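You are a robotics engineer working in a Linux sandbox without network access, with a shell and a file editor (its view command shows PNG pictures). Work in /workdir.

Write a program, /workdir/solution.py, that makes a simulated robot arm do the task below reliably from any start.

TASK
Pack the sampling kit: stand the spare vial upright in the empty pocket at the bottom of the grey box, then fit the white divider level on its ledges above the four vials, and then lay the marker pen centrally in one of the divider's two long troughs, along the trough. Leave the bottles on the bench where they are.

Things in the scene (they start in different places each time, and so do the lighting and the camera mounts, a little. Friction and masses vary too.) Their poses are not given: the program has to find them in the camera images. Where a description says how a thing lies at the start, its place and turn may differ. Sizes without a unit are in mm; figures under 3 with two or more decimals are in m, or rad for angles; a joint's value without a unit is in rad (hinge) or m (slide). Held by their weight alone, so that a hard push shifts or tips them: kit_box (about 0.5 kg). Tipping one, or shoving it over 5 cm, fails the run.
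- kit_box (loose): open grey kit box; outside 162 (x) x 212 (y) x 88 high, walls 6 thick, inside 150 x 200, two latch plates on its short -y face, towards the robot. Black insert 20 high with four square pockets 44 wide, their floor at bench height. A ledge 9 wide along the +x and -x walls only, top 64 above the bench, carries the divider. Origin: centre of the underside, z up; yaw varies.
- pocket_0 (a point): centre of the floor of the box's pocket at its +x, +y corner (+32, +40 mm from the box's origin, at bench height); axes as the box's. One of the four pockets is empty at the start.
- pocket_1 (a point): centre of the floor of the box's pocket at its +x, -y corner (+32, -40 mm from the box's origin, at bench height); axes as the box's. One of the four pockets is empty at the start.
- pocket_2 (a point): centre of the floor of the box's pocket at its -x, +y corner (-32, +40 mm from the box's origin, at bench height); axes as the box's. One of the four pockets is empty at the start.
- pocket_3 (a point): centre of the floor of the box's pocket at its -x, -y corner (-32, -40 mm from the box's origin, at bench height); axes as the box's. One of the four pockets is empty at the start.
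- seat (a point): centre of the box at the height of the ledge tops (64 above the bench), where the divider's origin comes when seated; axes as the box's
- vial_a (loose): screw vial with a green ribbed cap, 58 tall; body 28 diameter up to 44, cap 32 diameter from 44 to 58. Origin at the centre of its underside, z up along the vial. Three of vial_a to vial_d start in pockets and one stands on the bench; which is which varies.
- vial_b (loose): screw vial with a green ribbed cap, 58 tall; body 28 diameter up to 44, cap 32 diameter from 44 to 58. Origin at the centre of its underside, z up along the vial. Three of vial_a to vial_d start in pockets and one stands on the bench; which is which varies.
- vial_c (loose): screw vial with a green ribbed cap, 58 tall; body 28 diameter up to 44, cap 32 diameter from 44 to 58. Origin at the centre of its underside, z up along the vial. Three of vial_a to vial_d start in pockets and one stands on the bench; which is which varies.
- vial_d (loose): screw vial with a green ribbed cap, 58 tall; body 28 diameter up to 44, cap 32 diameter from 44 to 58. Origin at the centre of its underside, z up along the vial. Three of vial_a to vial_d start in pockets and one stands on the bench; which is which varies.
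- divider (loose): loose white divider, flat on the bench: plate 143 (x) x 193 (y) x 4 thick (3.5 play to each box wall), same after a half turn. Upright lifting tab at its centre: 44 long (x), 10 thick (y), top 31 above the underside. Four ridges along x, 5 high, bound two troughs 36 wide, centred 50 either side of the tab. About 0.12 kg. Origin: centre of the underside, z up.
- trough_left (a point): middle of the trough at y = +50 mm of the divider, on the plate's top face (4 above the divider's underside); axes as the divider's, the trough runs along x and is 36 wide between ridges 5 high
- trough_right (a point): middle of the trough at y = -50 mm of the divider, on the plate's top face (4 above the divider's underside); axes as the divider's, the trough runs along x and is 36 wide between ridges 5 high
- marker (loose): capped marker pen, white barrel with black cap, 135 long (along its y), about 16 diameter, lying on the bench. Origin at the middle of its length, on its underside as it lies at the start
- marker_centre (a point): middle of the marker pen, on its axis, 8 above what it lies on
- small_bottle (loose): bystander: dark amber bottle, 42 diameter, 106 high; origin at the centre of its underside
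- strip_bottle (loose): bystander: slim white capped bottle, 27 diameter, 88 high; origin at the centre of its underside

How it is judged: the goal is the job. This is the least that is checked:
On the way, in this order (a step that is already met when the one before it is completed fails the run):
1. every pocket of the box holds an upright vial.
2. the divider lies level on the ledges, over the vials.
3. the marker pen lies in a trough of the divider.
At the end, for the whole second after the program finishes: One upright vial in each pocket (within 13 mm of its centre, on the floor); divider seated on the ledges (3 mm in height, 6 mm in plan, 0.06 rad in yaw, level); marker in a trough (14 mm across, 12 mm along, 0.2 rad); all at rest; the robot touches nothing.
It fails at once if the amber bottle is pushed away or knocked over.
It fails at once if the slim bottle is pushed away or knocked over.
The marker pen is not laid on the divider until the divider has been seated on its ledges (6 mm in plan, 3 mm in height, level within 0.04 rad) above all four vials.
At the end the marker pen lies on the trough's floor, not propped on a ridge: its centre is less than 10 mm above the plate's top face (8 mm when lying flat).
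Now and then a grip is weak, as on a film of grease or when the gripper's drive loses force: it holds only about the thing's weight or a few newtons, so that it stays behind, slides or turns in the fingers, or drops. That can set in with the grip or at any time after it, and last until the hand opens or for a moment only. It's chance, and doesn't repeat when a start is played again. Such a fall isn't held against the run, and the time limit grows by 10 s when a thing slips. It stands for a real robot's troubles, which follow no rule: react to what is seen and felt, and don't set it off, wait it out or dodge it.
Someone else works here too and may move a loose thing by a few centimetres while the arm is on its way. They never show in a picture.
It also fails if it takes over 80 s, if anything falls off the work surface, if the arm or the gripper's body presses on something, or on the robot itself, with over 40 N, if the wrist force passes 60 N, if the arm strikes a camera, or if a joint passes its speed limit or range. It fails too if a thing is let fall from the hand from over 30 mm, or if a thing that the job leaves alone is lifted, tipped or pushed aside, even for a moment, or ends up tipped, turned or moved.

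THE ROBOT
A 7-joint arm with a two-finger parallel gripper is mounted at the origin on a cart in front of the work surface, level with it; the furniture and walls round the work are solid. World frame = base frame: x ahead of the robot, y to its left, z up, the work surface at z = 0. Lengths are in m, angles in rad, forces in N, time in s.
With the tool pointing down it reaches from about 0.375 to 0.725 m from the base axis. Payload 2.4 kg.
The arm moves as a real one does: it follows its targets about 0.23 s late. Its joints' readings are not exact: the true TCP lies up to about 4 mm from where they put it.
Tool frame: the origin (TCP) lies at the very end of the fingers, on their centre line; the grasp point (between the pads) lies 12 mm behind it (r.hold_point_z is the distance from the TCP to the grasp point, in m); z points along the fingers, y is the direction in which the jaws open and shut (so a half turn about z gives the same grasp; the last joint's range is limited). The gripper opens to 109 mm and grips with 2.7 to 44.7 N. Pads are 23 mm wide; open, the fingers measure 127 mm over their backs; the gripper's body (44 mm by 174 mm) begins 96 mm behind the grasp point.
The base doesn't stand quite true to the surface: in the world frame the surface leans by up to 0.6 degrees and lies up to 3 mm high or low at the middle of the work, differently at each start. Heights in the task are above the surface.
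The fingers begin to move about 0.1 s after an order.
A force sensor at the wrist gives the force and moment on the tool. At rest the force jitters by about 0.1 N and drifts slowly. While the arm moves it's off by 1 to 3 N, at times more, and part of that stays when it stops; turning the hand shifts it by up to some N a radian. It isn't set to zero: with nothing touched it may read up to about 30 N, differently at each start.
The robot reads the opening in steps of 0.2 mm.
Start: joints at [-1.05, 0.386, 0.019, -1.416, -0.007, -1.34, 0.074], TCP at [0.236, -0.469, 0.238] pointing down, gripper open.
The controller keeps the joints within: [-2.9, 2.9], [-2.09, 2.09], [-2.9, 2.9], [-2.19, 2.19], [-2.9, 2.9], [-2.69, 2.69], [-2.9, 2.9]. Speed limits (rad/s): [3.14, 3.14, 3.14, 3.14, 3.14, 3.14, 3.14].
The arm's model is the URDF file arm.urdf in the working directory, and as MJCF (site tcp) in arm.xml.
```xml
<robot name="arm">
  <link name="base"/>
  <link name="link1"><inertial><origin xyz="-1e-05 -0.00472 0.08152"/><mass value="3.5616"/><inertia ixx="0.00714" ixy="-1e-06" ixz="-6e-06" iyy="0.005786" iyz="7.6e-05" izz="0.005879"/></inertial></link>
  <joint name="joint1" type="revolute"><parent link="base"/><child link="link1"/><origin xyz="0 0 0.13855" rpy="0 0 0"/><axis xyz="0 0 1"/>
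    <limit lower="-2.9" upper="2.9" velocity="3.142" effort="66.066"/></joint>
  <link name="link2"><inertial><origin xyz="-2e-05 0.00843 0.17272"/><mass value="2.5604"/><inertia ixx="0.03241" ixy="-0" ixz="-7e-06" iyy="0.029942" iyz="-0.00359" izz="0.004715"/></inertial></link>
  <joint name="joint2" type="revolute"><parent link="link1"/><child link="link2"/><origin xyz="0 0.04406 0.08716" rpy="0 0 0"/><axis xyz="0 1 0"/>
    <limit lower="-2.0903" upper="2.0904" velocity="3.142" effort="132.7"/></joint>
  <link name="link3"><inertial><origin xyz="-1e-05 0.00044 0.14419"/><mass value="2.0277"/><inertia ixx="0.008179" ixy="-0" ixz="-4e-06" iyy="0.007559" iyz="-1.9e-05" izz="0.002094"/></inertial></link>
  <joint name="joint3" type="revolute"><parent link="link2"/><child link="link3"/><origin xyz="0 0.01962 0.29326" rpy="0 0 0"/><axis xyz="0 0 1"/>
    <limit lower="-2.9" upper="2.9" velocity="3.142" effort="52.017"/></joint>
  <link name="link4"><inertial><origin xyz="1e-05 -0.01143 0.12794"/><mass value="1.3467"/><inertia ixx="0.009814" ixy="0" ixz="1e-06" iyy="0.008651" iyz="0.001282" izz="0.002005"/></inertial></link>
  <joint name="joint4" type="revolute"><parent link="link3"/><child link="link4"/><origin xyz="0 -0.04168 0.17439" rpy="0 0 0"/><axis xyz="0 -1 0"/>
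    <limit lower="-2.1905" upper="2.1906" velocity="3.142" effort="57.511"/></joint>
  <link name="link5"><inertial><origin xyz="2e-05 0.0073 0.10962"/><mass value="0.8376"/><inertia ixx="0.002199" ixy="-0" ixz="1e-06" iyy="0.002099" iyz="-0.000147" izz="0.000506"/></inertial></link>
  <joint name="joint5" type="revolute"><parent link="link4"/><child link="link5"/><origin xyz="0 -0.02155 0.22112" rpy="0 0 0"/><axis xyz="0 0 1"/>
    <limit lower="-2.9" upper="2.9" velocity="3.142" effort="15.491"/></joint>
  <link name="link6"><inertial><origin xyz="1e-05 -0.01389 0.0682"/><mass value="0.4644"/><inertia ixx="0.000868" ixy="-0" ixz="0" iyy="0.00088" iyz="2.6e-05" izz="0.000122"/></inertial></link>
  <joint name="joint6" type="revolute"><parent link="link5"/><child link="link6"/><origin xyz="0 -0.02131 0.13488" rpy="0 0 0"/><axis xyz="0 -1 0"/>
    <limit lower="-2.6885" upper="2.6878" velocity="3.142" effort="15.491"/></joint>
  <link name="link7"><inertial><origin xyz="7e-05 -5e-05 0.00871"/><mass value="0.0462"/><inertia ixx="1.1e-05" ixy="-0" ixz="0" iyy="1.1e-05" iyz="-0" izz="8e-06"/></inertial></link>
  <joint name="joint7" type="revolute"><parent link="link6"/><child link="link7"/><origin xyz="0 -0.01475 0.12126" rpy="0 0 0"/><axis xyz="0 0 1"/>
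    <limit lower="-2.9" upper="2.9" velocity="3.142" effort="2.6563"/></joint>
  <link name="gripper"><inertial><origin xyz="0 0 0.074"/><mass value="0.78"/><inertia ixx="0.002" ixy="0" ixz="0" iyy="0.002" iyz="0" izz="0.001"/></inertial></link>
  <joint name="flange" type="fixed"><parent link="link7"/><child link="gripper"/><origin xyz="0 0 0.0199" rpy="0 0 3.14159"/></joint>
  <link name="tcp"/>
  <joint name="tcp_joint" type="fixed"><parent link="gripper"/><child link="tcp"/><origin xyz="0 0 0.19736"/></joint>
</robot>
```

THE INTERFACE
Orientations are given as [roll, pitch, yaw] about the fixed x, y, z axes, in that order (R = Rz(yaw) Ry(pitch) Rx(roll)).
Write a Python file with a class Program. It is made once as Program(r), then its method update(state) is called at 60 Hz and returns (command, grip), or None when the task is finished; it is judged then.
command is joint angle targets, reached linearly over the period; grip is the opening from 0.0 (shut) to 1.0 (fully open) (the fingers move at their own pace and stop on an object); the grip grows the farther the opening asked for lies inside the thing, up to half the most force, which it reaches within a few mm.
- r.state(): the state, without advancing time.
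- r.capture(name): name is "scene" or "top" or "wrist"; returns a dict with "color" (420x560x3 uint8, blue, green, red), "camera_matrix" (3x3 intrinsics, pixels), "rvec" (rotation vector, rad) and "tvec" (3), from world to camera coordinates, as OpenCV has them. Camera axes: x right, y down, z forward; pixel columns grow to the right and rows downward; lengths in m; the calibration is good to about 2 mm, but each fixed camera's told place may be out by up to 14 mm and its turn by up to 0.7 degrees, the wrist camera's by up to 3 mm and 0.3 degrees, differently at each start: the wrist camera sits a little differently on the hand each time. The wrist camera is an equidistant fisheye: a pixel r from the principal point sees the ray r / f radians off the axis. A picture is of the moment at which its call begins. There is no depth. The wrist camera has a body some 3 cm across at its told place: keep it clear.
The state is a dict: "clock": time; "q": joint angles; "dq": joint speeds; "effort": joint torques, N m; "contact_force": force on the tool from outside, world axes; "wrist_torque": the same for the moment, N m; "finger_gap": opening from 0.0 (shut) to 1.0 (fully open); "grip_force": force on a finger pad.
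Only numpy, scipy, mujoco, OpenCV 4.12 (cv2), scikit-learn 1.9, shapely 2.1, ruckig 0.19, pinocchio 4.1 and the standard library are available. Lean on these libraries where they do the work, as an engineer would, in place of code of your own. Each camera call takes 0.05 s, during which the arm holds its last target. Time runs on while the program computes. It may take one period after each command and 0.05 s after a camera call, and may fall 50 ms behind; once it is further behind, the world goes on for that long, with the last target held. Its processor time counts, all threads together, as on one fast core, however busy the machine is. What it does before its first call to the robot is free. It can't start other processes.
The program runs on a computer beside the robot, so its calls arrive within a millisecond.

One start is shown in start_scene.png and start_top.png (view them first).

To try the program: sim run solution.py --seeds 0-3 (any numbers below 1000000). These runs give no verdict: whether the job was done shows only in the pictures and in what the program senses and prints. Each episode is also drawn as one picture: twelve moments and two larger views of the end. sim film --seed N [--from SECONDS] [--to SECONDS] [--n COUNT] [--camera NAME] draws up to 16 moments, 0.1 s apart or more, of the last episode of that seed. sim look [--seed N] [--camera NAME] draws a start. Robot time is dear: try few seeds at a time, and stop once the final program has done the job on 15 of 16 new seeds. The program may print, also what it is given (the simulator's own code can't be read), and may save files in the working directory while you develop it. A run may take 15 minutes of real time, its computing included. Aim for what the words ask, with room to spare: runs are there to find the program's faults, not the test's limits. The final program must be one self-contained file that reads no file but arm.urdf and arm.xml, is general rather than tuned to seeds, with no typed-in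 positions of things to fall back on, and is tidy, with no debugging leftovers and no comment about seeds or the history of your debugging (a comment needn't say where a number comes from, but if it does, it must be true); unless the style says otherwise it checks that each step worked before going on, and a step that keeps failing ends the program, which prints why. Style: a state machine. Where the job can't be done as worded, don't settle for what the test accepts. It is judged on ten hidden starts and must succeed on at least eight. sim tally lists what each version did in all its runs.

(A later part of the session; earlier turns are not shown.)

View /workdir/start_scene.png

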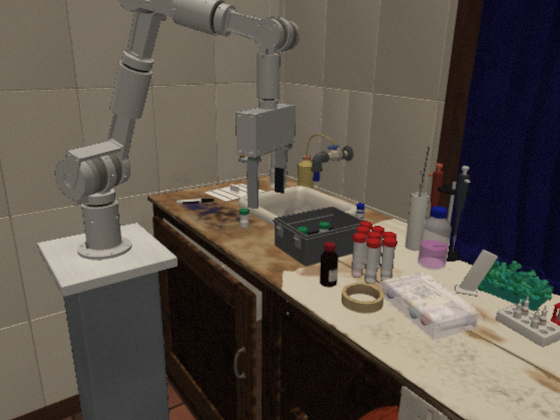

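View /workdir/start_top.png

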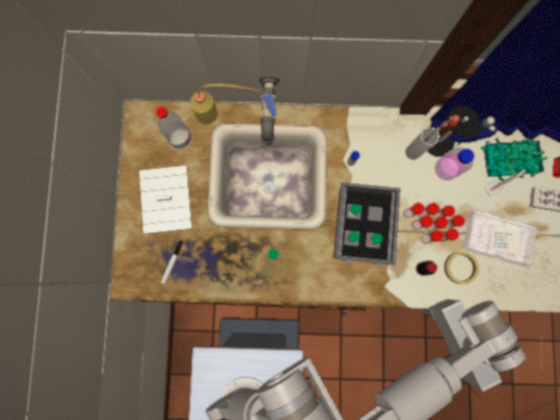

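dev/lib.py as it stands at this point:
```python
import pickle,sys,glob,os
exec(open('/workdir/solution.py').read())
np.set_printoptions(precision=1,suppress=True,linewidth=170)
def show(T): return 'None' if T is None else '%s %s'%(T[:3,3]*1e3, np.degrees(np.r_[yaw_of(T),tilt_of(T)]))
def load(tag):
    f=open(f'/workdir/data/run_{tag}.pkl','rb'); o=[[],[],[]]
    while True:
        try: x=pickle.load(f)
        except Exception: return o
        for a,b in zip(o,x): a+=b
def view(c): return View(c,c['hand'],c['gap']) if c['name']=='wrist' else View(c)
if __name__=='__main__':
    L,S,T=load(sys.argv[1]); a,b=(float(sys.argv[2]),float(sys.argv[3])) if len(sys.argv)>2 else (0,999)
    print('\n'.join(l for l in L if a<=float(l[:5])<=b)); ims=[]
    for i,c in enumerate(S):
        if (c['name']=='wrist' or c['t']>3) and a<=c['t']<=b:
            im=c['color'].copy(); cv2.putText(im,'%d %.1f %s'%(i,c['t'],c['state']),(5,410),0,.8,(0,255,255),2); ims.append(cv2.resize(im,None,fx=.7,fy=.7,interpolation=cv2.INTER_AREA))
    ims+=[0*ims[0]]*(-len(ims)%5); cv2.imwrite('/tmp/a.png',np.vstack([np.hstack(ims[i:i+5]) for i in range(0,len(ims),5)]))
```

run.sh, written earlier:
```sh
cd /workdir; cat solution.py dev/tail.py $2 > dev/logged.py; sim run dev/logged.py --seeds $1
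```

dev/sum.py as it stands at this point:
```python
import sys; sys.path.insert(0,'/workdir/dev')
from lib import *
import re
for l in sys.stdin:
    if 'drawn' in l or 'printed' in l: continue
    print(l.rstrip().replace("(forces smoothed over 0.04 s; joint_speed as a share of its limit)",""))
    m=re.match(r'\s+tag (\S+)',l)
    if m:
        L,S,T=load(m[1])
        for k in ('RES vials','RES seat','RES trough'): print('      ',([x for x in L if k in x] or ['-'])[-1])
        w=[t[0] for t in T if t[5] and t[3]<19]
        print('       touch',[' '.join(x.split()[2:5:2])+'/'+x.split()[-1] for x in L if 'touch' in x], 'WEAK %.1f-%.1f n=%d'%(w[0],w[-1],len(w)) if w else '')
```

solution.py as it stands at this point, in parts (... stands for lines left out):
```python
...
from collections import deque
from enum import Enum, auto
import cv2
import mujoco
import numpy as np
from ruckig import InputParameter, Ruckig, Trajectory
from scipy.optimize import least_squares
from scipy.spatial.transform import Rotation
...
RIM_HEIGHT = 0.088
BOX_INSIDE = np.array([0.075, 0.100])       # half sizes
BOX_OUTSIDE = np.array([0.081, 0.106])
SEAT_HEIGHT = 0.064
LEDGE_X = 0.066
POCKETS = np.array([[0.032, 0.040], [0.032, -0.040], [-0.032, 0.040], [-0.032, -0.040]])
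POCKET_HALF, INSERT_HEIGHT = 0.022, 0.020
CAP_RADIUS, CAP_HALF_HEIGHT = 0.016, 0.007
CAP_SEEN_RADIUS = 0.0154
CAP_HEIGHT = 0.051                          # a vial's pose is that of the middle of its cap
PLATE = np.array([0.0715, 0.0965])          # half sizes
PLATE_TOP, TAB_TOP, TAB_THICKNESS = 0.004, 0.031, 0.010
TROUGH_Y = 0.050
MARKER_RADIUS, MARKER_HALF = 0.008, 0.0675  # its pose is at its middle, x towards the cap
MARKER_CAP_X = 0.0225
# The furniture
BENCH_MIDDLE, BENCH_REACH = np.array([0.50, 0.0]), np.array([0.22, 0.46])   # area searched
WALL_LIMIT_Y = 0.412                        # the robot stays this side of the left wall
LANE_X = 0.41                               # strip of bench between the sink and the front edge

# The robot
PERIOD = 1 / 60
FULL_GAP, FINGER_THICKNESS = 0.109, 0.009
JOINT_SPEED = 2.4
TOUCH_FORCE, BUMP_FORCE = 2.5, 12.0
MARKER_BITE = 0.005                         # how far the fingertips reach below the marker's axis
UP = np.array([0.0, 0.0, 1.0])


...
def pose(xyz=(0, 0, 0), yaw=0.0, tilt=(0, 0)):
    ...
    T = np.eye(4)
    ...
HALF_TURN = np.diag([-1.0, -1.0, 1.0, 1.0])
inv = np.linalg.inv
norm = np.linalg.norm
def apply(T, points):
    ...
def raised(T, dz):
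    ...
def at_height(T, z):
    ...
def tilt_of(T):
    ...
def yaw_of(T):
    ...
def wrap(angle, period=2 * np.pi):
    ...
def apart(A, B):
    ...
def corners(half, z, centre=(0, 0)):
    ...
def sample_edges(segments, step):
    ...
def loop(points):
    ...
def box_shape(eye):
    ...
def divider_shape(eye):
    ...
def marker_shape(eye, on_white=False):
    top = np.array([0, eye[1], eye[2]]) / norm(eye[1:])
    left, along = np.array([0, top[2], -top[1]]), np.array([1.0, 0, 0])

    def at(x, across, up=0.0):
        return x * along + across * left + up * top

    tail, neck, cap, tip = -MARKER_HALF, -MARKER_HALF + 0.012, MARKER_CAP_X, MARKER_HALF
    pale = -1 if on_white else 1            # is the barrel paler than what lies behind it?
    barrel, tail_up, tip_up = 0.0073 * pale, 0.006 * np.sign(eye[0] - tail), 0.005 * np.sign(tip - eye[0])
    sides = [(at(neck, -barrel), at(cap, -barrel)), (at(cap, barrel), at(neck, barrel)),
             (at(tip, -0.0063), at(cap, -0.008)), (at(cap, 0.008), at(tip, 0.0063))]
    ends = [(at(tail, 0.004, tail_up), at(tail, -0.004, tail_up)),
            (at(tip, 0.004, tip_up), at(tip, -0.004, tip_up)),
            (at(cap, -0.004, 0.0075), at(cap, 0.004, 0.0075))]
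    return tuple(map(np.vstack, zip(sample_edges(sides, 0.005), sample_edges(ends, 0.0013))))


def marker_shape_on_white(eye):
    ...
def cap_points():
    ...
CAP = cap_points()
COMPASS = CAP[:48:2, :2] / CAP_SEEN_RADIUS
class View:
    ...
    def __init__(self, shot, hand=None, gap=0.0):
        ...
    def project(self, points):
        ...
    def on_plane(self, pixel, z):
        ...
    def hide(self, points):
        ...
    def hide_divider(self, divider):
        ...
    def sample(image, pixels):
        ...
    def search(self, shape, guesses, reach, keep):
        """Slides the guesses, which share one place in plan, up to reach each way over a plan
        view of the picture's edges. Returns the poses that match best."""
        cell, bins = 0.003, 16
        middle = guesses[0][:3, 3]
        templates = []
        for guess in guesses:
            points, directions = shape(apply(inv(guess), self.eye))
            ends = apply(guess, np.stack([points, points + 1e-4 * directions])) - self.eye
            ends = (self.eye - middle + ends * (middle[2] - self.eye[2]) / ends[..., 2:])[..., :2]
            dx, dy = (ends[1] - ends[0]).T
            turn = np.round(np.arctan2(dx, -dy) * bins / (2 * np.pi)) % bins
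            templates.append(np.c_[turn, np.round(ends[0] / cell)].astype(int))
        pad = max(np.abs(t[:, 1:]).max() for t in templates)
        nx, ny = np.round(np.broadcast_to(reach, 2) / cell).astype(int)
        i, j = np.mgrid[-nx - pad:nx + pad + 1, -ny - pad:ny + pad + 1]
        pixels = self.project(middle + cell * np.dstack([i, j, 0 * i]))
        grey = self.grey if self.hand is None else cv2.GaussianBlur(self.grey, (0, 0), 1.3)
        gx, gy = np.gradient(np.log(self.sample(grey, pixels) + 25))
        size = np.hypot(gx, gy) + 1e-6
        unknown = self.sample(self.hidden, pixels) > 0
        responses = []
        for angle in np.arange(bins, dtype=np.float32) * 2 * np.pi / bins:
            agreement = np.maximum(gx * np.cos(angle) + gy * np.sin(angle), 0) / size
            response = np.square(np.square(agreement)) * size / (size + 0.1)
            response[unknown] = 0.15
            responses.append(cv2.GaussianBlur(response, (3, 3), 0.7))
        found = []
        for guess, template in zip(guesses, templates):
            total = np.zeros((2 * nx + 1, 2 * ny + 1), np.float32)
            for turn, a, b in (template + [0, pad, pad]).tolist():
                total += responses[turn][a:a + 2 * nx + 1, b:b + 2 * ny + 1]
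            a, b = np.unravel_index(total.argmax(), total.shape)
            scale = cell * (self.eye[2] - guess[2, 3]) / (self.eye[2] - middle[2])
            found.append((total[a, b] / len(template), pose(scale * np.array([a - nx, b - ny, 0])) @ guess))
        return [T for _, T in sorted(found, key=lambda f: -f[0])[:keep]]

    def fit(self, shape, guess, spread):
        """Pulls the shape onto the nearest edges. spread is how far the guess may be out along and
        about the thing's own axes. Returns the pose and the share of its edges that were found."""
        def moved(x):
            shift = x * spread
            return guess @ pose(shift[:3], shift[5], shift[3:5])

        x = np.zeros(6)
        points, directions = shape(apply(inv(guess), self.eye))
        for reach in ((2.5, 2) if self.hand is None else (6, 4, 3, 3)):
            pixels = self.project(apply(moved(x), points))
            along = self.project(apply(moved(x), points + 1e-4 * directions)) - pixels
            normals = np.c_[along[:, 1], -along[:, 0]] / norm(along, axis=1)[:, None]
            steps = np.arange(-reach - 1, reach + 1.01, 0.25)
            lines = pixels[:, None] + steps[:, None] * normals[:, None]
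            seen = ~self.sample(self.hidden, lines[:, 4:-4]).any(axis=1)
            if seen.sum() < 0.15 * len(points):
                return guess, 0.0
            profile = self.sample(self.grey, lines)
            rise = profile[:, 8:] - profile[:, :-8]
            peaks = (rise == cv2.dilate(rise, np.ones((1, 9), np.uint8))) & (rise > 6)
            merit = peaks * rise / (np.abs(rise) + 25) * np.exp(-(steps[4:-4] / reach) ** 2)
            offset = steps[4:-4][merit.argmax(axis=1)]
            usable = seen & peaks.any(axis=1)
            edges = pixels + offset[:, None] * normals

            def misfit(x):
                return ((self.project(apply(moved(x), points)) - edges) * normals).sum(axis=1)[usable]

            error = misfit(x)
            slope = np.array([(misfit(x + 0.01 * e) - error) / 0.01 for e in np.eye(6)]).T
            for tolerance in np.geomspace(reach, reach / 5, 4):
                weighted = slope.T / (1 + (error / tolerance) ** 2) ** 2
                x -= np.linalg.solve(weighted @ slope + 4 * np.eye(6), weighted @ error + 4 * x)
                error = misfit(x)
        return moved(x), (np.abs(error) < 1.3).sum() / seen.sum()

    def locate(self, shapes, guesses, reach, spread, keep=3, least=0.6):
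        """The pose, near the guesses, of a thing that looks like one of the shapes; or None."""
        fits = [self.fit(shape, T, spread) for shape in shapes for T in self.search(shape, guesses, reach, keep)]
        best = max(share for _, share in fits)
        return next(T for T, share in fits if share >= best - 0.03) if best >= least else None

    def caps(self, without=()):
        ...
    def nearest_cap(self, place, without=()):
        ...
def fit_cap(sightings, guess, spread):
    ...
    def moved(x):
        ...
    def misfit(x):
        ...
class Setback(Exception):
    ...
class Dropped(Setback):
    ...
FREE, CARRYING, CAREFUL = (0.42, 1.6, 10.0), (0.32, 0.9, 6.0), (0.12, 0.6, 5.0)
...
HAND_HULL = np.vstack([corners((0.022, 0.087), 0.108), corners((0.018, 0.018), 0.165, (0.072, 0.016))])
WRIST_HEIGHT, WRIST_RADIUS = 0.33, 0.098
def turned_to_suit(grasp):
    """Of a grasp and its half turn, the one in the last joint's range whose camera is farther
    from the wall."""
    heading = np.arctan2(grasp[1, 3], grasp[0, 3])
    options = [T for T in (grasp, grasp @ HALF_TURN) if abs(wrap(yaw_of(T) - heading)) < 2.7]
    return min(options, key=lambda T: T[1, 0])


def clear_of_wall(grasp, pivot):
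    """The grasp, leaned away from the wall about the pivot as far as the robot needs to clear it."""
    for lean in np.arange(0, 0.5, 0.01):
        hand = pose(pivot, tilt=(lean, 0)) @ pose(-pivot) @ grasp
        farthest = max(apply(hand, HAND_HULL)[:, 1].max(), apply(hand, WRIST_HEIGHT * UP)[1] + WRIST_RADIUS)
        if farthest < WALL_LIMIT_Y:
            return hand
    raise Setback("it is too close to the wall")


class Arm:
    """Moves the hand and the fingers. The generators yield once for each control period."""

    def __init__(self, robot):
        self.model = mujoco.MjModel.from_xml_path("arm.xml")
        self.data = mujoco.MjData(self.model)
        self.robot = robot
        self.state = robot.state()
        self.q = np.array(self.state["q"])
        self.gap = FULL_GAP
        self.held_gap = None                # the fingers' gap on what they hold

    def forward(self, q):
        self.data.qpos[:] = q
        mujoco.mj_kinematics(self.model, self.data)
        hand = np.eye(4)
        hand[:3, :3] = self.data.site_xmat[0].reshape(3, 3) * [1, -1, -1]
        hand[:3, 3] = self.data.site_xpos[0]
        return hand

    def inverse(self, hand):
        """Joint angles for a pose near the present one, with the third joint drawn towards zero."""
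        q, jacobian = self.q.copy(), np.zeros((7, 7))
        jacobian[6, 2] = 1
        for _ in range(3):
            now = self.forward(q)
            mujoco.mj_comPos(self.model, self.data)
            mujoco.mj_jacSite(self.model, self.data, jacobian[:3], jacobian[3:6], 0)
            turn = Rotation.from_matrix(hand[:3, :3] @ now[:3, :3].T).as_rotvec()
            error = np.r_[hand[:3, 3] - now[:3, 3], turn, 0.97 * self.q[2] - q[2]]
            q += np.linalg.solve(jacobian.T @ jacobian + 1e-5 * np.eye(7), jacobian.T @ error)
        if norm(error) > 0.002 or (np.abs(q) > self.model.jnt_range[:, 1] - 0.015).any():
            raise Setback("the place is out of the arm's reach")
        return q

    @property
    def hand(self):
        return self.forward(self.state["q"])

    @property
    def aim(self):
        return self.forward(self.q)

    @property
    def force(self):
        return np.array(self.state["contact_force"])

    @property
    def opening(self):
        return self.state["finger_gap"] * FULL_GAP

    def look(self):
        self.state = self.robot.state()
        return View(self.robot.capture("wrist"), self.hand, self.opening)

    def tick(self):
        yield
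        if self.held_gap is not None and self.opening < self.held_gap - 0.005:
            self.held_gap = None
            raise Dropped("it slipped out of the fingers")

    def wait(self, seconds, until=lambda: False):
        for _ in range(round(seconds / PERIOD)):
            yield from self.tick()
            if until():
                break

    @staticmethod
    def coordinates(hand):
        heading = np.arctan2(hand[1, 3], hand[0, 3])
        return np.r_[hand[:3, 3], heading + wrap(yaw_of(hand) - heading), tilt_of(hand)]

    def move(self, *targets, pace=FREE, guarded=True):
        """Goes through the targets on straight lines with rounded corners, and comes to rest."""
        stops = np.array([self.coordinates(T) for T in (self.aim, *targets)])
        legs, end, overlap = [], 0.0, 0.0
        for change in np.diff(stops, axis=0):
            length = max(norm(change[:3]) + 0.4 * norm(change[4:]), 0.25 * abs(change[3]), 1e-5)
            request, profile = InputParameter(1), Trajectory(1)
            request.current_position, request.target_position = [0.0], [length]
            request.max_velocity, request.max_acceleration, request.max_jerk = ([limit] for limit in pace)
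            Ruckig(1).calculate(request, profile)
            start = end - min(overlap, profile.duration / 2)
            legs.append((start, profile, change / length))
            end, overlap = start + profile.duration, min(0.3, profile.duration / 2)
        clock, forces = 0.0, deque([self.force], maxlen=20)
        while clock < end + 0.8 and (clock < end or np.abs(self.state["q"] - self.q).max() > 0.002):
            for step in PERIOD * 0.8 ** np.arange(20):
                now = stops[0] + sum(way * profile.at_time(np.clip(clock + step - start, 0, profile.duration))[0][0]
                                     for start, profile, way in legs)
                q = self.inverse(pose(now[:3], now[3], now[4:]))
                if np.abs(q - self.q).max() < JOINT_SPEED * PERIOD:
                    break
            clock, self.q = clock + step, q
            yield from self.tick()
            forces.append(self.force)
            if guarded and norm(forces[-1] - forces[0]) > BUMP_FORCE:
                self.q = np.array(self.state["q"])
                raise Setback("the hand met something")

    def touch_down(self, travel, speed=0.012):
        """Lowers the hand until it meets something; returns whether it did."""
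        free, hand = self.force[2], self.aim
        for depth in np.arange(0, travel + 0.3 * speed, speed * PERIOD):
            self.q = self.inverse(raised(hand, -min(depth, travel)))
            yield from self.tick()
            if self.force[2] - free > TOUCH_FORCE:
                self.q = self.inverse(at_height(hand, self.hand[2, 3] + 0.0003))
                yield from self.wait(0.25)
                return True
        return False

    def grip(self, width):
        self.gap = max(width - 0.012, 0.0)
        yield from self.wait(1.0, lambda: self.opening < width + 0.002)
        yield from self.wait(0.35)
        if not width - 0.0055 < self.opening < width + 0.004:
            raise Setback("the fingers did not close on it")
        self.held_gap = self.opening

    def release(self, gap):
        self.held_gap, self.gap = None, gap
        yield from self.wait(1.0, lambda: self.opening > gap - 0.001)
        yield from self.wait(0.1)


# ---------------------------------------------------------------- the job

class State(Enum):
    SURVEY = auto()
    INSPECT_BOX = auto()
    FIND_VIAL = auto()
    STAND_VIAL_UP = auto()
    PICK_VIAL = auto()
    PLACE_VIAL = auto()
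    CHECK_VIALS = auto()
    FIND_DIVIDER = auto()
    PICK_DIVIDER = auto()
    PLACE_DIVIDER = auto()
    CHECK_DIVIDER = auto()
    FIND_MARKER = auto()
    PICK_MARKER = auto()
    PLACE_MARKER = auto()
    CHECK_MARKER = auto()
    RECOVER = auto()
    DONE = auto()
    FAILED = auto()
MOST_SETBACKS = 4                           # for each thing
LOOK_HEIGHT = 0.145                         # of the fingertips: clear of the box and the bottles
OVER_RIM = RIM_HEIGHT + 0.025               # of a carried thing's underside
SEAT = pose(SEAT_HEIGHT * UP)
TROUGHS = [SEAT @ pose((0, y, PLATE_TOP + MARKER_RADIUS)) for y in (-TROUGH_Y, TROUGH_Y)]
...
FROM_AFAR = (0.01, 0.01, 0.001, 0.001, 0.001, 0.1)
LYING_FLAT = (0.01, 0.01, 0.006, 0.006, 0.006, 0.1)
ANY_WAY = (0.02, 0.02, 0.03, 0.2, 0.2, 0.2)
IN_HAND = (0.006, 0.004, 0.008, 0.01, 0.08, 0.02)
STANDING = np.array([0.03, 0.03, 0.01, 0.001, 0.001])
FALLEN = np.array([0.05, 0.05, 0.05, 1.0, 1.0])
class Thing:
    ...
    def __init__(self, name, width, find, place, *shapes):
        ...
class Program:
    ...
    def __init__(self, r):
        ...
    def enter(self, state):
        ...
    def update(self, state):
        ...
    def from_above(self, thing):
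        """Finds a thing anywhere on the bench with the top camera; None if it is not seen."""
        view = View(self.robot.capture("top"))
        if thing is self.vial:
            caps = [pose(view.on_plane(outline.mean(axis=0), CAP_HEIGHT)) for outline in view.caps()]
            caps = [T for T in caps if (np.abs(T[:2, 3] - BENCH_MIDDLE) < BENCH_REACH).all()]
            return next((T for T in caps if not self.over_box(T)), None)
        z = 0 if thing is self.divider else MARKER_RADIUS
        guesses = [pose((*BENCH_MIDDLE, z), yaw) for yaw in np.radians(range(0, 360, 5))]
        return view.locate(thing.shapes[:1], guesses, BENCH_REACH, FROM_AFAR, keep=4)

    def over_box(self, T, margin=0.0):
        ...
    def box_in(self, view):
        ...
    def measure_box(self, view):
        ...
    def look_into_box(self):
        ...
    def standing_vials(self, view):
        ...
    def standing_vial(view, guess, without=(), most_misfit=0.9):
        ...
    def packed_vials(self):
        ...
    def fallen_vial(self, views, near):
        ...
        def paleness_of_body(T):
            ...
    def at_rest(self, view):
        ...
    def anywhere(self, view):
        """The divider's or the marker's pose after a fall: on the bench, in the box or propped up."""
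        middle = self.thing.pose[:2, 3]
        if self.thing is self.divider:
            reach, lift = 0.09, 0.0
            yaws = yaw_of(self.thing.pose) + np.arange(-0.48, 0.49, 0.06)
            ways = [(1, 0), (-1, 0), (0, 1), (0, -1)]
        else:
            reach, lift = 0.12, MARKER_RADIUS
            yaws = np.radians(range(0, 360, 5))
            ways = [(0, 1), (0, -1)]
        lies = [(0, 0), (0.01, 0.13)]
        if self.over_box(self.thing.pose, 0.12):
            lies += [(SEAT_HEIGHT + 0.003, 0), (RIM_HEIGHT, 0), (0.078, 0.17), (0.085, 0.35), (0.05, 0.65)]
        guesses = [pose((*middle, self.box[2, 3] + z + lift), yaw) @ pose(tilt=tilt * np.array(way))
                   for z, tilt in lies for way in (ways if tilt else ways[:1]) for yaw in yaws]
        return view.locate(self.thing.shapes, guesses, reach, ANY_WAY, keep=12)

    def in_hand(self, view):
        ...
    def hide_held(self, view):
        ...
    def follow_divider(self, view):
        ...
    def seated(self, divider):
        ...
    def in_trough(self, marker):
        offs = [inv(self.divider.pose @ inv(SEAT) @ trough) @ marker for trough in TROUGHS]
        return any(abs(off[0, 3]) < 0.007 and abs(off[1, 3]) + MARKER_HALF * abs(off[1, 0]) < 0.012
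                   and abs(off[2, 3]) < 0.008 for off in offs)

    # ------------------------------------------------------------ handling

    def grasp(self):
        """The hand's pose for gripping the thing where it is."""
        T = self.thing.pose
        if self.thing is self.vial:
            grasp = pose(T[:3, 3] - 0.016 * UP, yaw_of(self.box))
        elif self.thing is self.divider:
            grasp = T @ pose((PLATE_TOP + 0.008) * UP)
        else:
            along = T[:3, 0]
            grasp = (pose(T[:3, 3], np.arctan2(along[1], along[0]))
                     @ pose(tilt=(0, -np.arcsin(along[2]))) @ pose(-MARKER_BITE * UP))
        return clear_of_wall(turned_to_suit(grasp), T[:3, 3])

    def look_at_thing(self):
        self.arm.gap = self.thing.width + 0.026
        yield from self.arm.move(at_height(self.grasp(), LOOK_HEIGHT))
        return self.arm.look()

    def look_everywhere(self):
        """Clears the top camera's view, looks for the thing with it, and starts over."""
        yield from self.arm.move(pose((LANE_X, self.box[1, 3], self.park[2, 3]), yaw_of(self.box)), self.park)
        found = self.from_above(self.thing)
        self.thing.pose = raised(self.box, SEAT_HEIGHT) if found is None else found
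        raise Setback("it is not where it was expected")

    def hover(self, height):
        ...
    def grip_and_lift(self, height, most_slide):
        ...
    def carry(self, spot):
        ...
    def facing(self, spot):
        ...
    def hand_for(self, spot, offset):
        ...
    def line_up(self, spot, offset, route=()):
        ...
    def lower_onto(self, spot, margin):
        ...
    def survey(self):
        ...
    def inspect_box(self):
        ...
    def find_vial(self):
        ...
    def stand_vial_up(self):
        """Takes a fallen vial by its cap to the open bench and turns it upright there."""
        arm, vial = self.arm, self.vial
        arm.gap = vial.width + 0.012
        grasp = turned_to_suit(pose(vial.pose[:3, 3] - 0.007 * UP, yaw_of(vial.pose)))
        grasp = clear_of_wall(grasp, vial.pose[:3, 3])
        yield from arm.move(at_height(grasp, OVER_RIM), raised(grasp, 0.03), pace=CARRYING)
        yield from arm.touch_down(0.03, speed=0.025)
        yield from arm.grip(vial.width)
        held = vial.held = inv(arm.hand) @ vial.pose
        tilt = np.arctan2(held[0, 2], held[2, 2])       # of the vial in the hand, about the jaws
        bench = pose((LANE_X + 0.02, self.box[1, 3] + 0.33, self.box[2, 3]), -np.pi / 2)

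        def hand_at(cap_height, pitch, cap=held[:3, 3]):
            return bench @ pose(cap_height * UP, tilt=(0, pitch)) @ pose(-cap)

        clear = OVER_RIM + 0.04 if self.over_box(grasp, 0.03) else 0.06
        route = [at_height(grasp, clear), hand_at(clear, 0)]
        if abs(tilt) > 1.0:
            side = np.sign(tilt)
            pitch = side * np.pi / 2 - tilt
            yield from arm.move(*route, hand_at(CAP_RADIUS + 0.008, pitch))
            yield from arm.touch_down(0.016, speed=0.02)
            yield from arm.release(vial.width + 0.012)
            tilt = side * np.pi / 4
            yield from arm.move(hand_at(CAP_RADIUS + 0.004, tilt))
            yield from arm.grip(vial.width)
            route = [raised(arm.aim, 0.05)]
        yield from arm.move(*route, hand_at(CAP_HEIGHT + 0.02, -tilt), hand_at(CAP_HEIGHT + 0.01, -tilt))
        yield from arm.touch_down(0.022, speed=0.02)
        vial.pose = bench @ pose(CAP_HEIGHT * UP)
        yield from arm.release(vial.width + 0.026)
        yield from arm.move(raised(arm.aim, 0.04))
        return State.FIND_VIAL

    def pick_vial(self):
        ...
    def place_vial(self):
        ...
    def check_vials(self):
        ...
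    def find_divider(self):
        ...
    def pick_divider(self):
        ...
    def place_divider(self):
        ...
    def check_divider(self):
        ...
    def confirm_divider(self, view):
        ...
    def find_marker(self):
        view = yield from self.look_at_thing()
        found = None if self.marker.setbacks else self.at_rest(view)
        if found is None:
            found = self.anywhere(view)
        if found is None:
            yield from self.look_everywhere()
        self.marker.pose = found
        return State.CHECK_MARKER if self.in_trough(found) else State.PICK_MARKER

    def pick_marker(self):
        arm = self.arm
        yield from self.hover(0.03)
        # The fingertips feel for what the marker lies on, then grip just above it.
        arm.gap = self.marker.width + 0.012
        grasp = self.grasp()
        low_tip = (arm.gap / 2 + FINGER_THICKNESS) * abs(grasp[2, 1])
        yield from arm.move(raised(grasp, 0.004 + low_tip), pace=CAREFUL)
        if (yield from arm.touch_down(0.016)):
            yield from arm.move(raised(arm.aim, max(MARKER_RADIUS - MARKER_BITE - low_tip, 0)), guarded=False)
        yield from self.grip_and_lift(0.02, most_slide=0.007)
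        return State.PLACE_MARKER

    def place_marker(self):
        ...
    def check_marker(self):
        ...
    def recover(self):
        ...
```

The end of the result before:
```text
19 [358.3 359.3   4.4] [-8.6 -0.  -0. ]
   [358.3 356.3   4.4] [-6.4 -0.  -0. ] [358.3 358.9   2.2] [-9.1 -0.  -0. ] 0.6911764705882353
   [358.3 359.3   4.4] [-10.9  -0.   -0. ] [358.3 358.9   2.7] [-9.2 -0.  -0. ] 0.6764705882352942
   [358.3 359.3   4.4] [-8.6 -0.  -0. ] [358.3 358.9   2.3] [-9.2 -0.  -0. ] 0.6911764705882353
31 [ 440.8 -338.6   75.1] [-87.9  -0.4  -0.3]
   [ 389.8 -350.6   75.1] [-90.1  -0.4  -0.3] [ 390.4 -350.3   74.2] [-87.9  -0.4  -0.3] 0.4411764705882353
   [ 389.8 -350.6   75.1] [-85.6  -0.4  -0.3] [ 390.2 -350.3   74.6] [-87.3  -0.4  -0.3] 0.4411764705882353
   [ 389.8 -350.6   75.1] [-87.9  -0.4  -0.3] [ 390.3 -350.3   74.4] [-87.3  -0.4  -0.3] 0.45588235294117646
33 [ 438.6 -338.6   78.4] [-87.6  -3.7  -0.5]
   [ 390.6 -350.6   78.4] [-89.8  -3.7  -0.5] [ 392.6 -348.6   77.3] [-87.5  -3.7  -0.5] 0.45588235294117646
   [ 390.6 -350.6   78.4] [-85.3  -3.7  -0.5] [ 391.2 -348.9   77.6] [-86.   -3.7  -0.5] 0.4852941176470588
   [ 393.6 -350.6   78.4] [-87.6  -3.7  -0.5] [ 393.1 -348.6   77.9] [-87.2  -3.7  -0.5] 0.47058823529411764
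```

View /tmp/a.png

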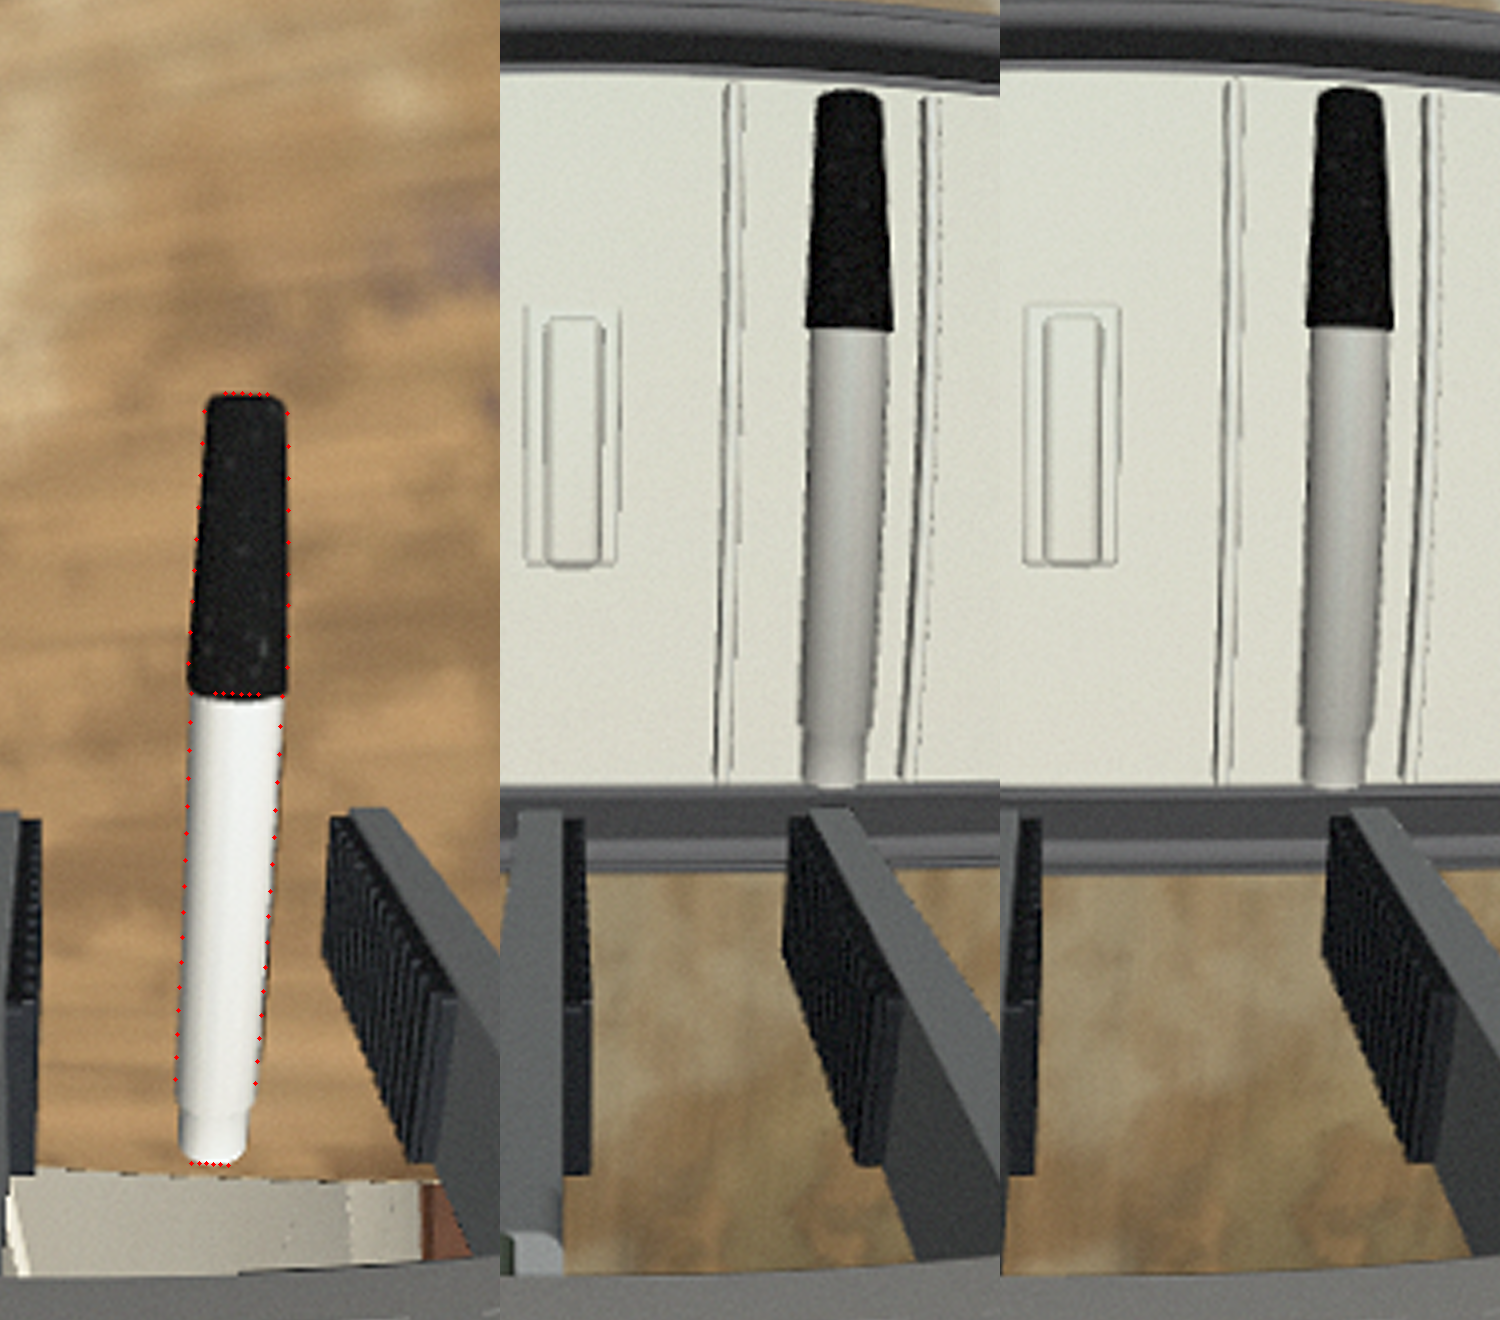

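```bash
cd /workdir; python3 - <<'E'
exec(open('dev/ed.py').read())
rep("size / (size + 0.1)","size / (size + 0.05)")
rep('''            a, b = np.unravel_index(total.argmax(), total.shape)
            scale = cell * (self.eye[2] - guess[2, 3]) / (self.eye[2] - middle[2])
            found.append((total[a, b] / len(template), pose(scale * np.array([a - nx, b - ny, 0])) @ guess))
        return [T for _, T in sorted(found, key=lambda f: -f[0])[:keep]]
''','''            scale = cell * (self.eye[2] - guess[2, 3]) / (self.eye[2] - middle[2])
            for _ in range(3):
                _, score, _, (b, a) = cv2.minMaxLoc(total)
                cv2.circle(total, (b, a), 4, 0, -1)
                shifted = guess.copy()
                shifted[:2, 3] += scale * (a - nx), scale * (b - ny)
                found.append((score / len(template), shifted))
        best = []
        for _, T in sorted(found, key=lambda f: -f[0]):
            if all(norm((T - B)[:3, 3]) + 0.06 * norm((T - B)[:3, :3]) > 0.008 for B in best):
                best.append(T)
                if len(best) == keep:
                    break
        return best
''')
rep("Returns the poses that match best.","Returns the distinct poses that match best.")
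rep("        return moved(x), (np.abs(error) < 1.3).sum() / seen.sum()","        close = max(1.3, 0.0012 * self.K[0, 0] / norm(guess[:3, 3] - self.eye))\n        return moved(x), (np.abs(error) < close).sum() / seen.sum()")
rep("reach, spread, keep=3, least","reach, spread, keep=4, least"); rep("FROM_AFAR, keep=4)","FROM_AFAR)")
rep('''    pale = -1 if on_white else 1            # is the barrel paler than what lies behind it?
    barrel, tail_up, tip_up = 0.0073 * pale, 0.006''','''    barrel = -0.0074 if on_white else 0.0069    # on white, the barrel is the darker of the two
    tail_up, tip_up = 0.006''')
a=s.index('def clear_of_wall'); b=s.index('class Arm')
rep(s[a:b],'''def past_wall_limit(hand):
    """How far the hand or the wrist reaches beyond the limit kept from the wall."""
    farthest = max(apply(hand, HAND_HULL)[:, 1].max(), apply(hand, WRIST_HEIGHT * UP)[1] + WRIST_RADIUS)
    return farthest - WALL_LIMIT_Y


def leaned_from_wall(grasp, most_roll=0.13):
    """The grasp, leaned as little as clears the wall; None if no lean does. Only a little of
    the lean may be a roll, which lifts one fingertip above the other."""
    for lean in np.arange(0, 0.6, 0.01):
        roll, pitch = lean * grasp[0, :2]
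        hand = grasp @ pose(tilt=(np.clip(roll, -most_roll, most_roll), pitch))
        if past_wall_limit(hand) < 0:
            return hand
    return None


''')
a=s.index('    def grasp(self)'); b=s.index('    def look_everywhere')
rep(s[a:b],'''    def square_grasp(self):
        """The hand's pose for gripping the thing where it is, if there were no wall."""
        T = self.thing.pose
        if self.thing is self.vial:
            grasp = pose(T[:3, 3] - 0.016 * UP, yaw_of(self.box))
        elif self.thing is self.divider:
            grasp = T @ pose((PLATE_TOP + 0.008) * UP)
        else:
            along = T[:3, 0]
            grasp = (pose(T[:3, 3], np.arctan2(along[1], along[0]))
                     @ pose(tilt=(0, -np.arcsin(along[2]))) @ pose(-MARKER_BITE * UP))
        return turned_to_suit(grasp)

    def grasp(self):
        grasp = leaned_from_wall(self.square_grasp())
        if grasp is None:
            raise Setback("it is too close to the wall")
        return grasp

    def look_at_thing(self):
        self.arm.gap = self.thing.width + 0.026
        above = at_height(self.square_grasp(), LOOK_HEIGHT)
        above[1, 3] -= max(past_wall_limit(above) + 0.015, 0)
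        yield from self.arm.move(above)
        return self.arm.look()

''')
rep("        grasp = clear_of_wall(grasp, vial.pose[:3, 3])\n","")
rep('''        stops = np.array([self.coordinates(T)''','''        if any(past_wall_limit(T) > 0.005 for T in targets):
            raise Setback("the hand would come too close to the wall")
        stops = np.array([self.coordinates(T)''')
rep("    PICK_MARKER = auto()","    DRAW_MARKER_OUT = auto()\n    PICK_MARKER = auto()")
rep('''        return State.CHECK_MARKER if self.in_trough(found) else State.PICK_MARKER
''','''        if self.in_trough(found):
            return State.CHECK_MARKER
        grasp = leaned_from_wall(self.square_grasp())
        cramped = grasp is None or norm(tilt_of(inv(self.square_grasp()) @ grasp)) > 0.25
        return State.DRAW_MARKER_OUT if cramped else State.PICK_MARKER

    def draw_marker_out(self):
        """Beside the wall the gripper's body has no room to stand across the marker. The fingers
        straddle it askew, and turn it by closing as they draw it away."""
        arm, marker = self.arm, self.marker
        lie = wrap(yaw_of(marker.pose), np.pi)
        yaw = max(np.radians(55), abs(lie)) * (1 if lie > 0.1 else -1)
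        skew = abs(yaw - lie)
        straddle = leaned_from_wall(turned_to_suit(pose(marker.pose[:3, 3], yaw)), most_roll=0)
        if straddle is None:
            raise Setback("it is too close to the wall")
        arm.gap = PAD_WIDTH * np.tan(skew) + marker.width / np.cos(skew) + 0.016
        yield from arm.move(raised(straddle, 0.04), raised(straddle, 0.014), pace=CARRYING)
        yield from arm.touch_down(0.026, speed=0.018)
        for _ in arm.move(raised(arm.aim, 0.002), pose((0, -0.07, 0.003)) @ arm.aim, pace=CAREFUL):
            arm.gap = max(arm.gap - 0.05 * PERIOD, marker.width + 0.004)
            yield
        marker.pose = pose((0, -0.07, 0)) @ marker.pose @ pose(yaw=yaw - lie)
        yield from arm.release(marker.width + 0.02)
        yield from arm.move(raised(arm.aim, 0.03))
        return State.FIND_MARKER
''')
rep("FULL_GAP, FINGER_THICKNESS = 0.109, 0.009","FULL_GAP, FINGER_THICKNESS, PAD_WIDTH = 0.109, 0.009, 0.023")
rep("low_tip = (arm.gap / 2 + FINGER_THICKNESS) * abs(grasp[2, 1])","low_tip = np.abs(grasp[2, :2]) @ (PAD_WIDTH / 2, arm.gap / 2 + FINGER_THICKNESS)")
rep("raised(grasp, 0.004 + low_tip)","raised(grasp, 0.005 + low_tip)")
rep('''        return view.locate(self.thing.shapes, guesses, reach, ANY_WAY, keep=12)
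''','''        found = view.locate(self.thing.shapes, guesses, reach, ANY_WAY, keep=12)
        if found is None or self.thing is self.divider or abs(found[2, 0]) > 0.12:
            return found
        # One view tells little of so thin a thing's slope and height: take it to lie level.
        z = self.divider.pose[2, 3] + PLATE_TOP if self.over_box(found) else self.box[2, 3]
        return pose((*found[:2, 3], z + lift), yaw_of(found))
''')
E
cat > dev/reg.py <<'E'
import sys,time; sys.path.insert(0,'/workdir/dev')
from lib import *
for tag in sys.argv[1:]:
    L,S,T=load(tag); out=[]
    for i,c in enumerate(S):
        if c['name']!='wrist' or c['thing']=='vial' or c['gap']<.02: continue
        v=view(c); shapes=[divider_shape] if c['thing']=='divider' else [marker_shape,marker_shape_on_white]; t=time.process_time()
        P=v.locate(shapes,[c['pose']@pose(yaw=y) for y in np.arange(-.6,.61,.04)],.07,LYING_FLAT,least=0)
        out.append('%d%s %.2f d%.0f'%(i,c['state'][0]+c['thing'][0],max(v.fit(s,P,LYING_FLAT)[1] for s in shapes),apart(P,c['pose'])*1e3))
    print(tag,' | '.join(out))
E
python3 dev/reg.py 4.229 1.849 -2.469 -3.437; bash dev/run.sh 19; python3 dev/lib.py -3.437 30 99
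```

View /tmp/a.png

```text
4.229 12Fd 1.00 d14 | 13Pd 0.97 d1 | 17Cd 1.00 d0 | 18Fm 1.00 d15 | 19Pm 1.00 d2 | 23Cm 1.00 d1 | 24Fm 1.00 d5 | 25Cm 1.00 d3
1.849 12Fd 1.00 d20 | 13Pd 1.00 d1 | 17Cd 1.00 d1 | 18Fm 1.00 d19 | 19Pm 0.90 d1 | 20Fm 1.00 d0 | 21Pm 1.00 d0 | 23Fm 0.94 d2 | 24Pm 1.00 d0 | 26Fm 0.93 d2 | 27Pm 1.00 d1 | 31Cm 1.00 d3 | 32Fm 0.93 d2 | 33Cm 1.00 d1
-2.469 12Fd 1.00 d42 | 13Pd 1.00 d0 | 17Cd 0.99 d0 | 18Fm 1.00 d7 | 19Pm 1.00 d1 | 23Cm 1.00 d1
-3.437 12Fd 1.00 d14 | 13Pd 1.00 d0 | 17Cd 1.00 d0
seed 19: ran (57.47 s, 0.25 s of it while the program computed)
  peaks : {'wrist_N': 6.51, 'joint_speed': 0.55}
    tag -3.437
        14.8    RES vials [ 1.7 -0.   2.5] [-0.7  1.   2.6] [-0.4 -0.4  1. ] [-2.6 -2.2  1.5]
        56.1    RES seat [-0.1 -0.  -1.8] [180.    0.1  -0.3]
        56.1    RES trough [  0.9 -49.9  12. ] [-179.4    0.    -0. ]
       touch ['True 9.2/4.7', 'False 12.0/0.5', 'True 5.7/6.1', 'True 13.6/6.9', 'True 5.8/6.5', 'True 3.8/6.5'] 
    The kit is packed.
1 run
 30.5 shot 17 wrist [ 516.3 -252.8  145. ] [-100.2    0.1   -0.2]
 30.5    div [ 520.  -314.6   62.5] [79.7  0.1 -0.2]
 30.5    box [ 520.2 -314.6    0.3] [-100.3    0.    -0.2]
 30.5    RES seat [-0.1  0.2 -1.8] [180.   -0.1   0. ]
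 30.5 == FIND_MARKER gap 30.1 force 0.0
 32.7 shot 18 wrist [545.8 298.6 145.4] [-5.   0.1 -0. ]
 32.7    rest [535.4 375.    6.8] [174.   0.   0.]
 32.7    RES trough [681.1 108.4 -56.4] [94.3  0.2  0.1]
 32.7 == DRAW_MARKER_OUT gap 42.0 force 0.0
 35.9 touch True after 13.6 of 26.0, peak 6.9
 38.3 == FIND_MARKER gap 35.9 force 0.0
 39.8 shot 19 wrist [535.  299.3 144.4] [-55.    0.1   0.1]
 39.8    rest [525.1 316.4   6.2] [135.5   0.    0. ]
 39.8    RES trough [621.7 108.1 -56.9] [55.8  0.2  0.1]
 39.8 == PICK_MARKER gap 42.0 force 0.0
 40.9 shot 20 wrist [525.8 316.3  32.7] [-44.5   0.6  -0.1]
 40.9    rest [524.9 315.7   8.5] [135.4   0.    0. ]
 42.8 touch True after 5.8 of 16.0, peak 6.5
 44.0 shot 21 wrist [524.7 315.6   5.5] [-44.6   0.6   0. ]
 44.0    held True [0.1 0.3 3.5] [180.    0.   -1.1]
 44.8 shot 22 wrist [525.  315.7  24.9] [-44.6   0.6   0. ]
 44.8    held True [0.1 0.5 4.7] [180.    0.   -1.6]
 44.8 == PLACE_MARKER gap 15.0 force 22.3
 50.0 shot 23 wrist [ 569.2 -323.6  119.7] [79.7 -1.5  0. ]
 50.0    held True [0.  1.2 7.9] [-179.9    0.    -2. ]
 50.0    div [ 518.8 -314.2   62.3] [79.7  0.1 -0.2]
 51.9 touch True after 3.8 of 16.0, peak 6.5
 53.1 == CHECK_MARKER gap 29.9 force 0.0
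 56.1 shot 24 wrist [ 514.6 -253.8  146.1] [-100.2    0.    -0.3]
 56.1    rest [ 569.2 -322.7   74.5] [-99.7   0.1  -0.2]
 56.1    div [ 520.  -314.7   62.4] [79.7  0.1 -0.2]
 56.1    box [ 520.3 -314.6    0.2] [-100.2    0.1   -0.3]
 56.1    RES seat [-0.1 -0.  -1.8] [180.    0.1  -0.3]
 56.1    RES trough [  0.9 -49.9  12. ] [-179.4    0.    -0. ]
 56.1 == DONE gap 30.1 force 0.0
```

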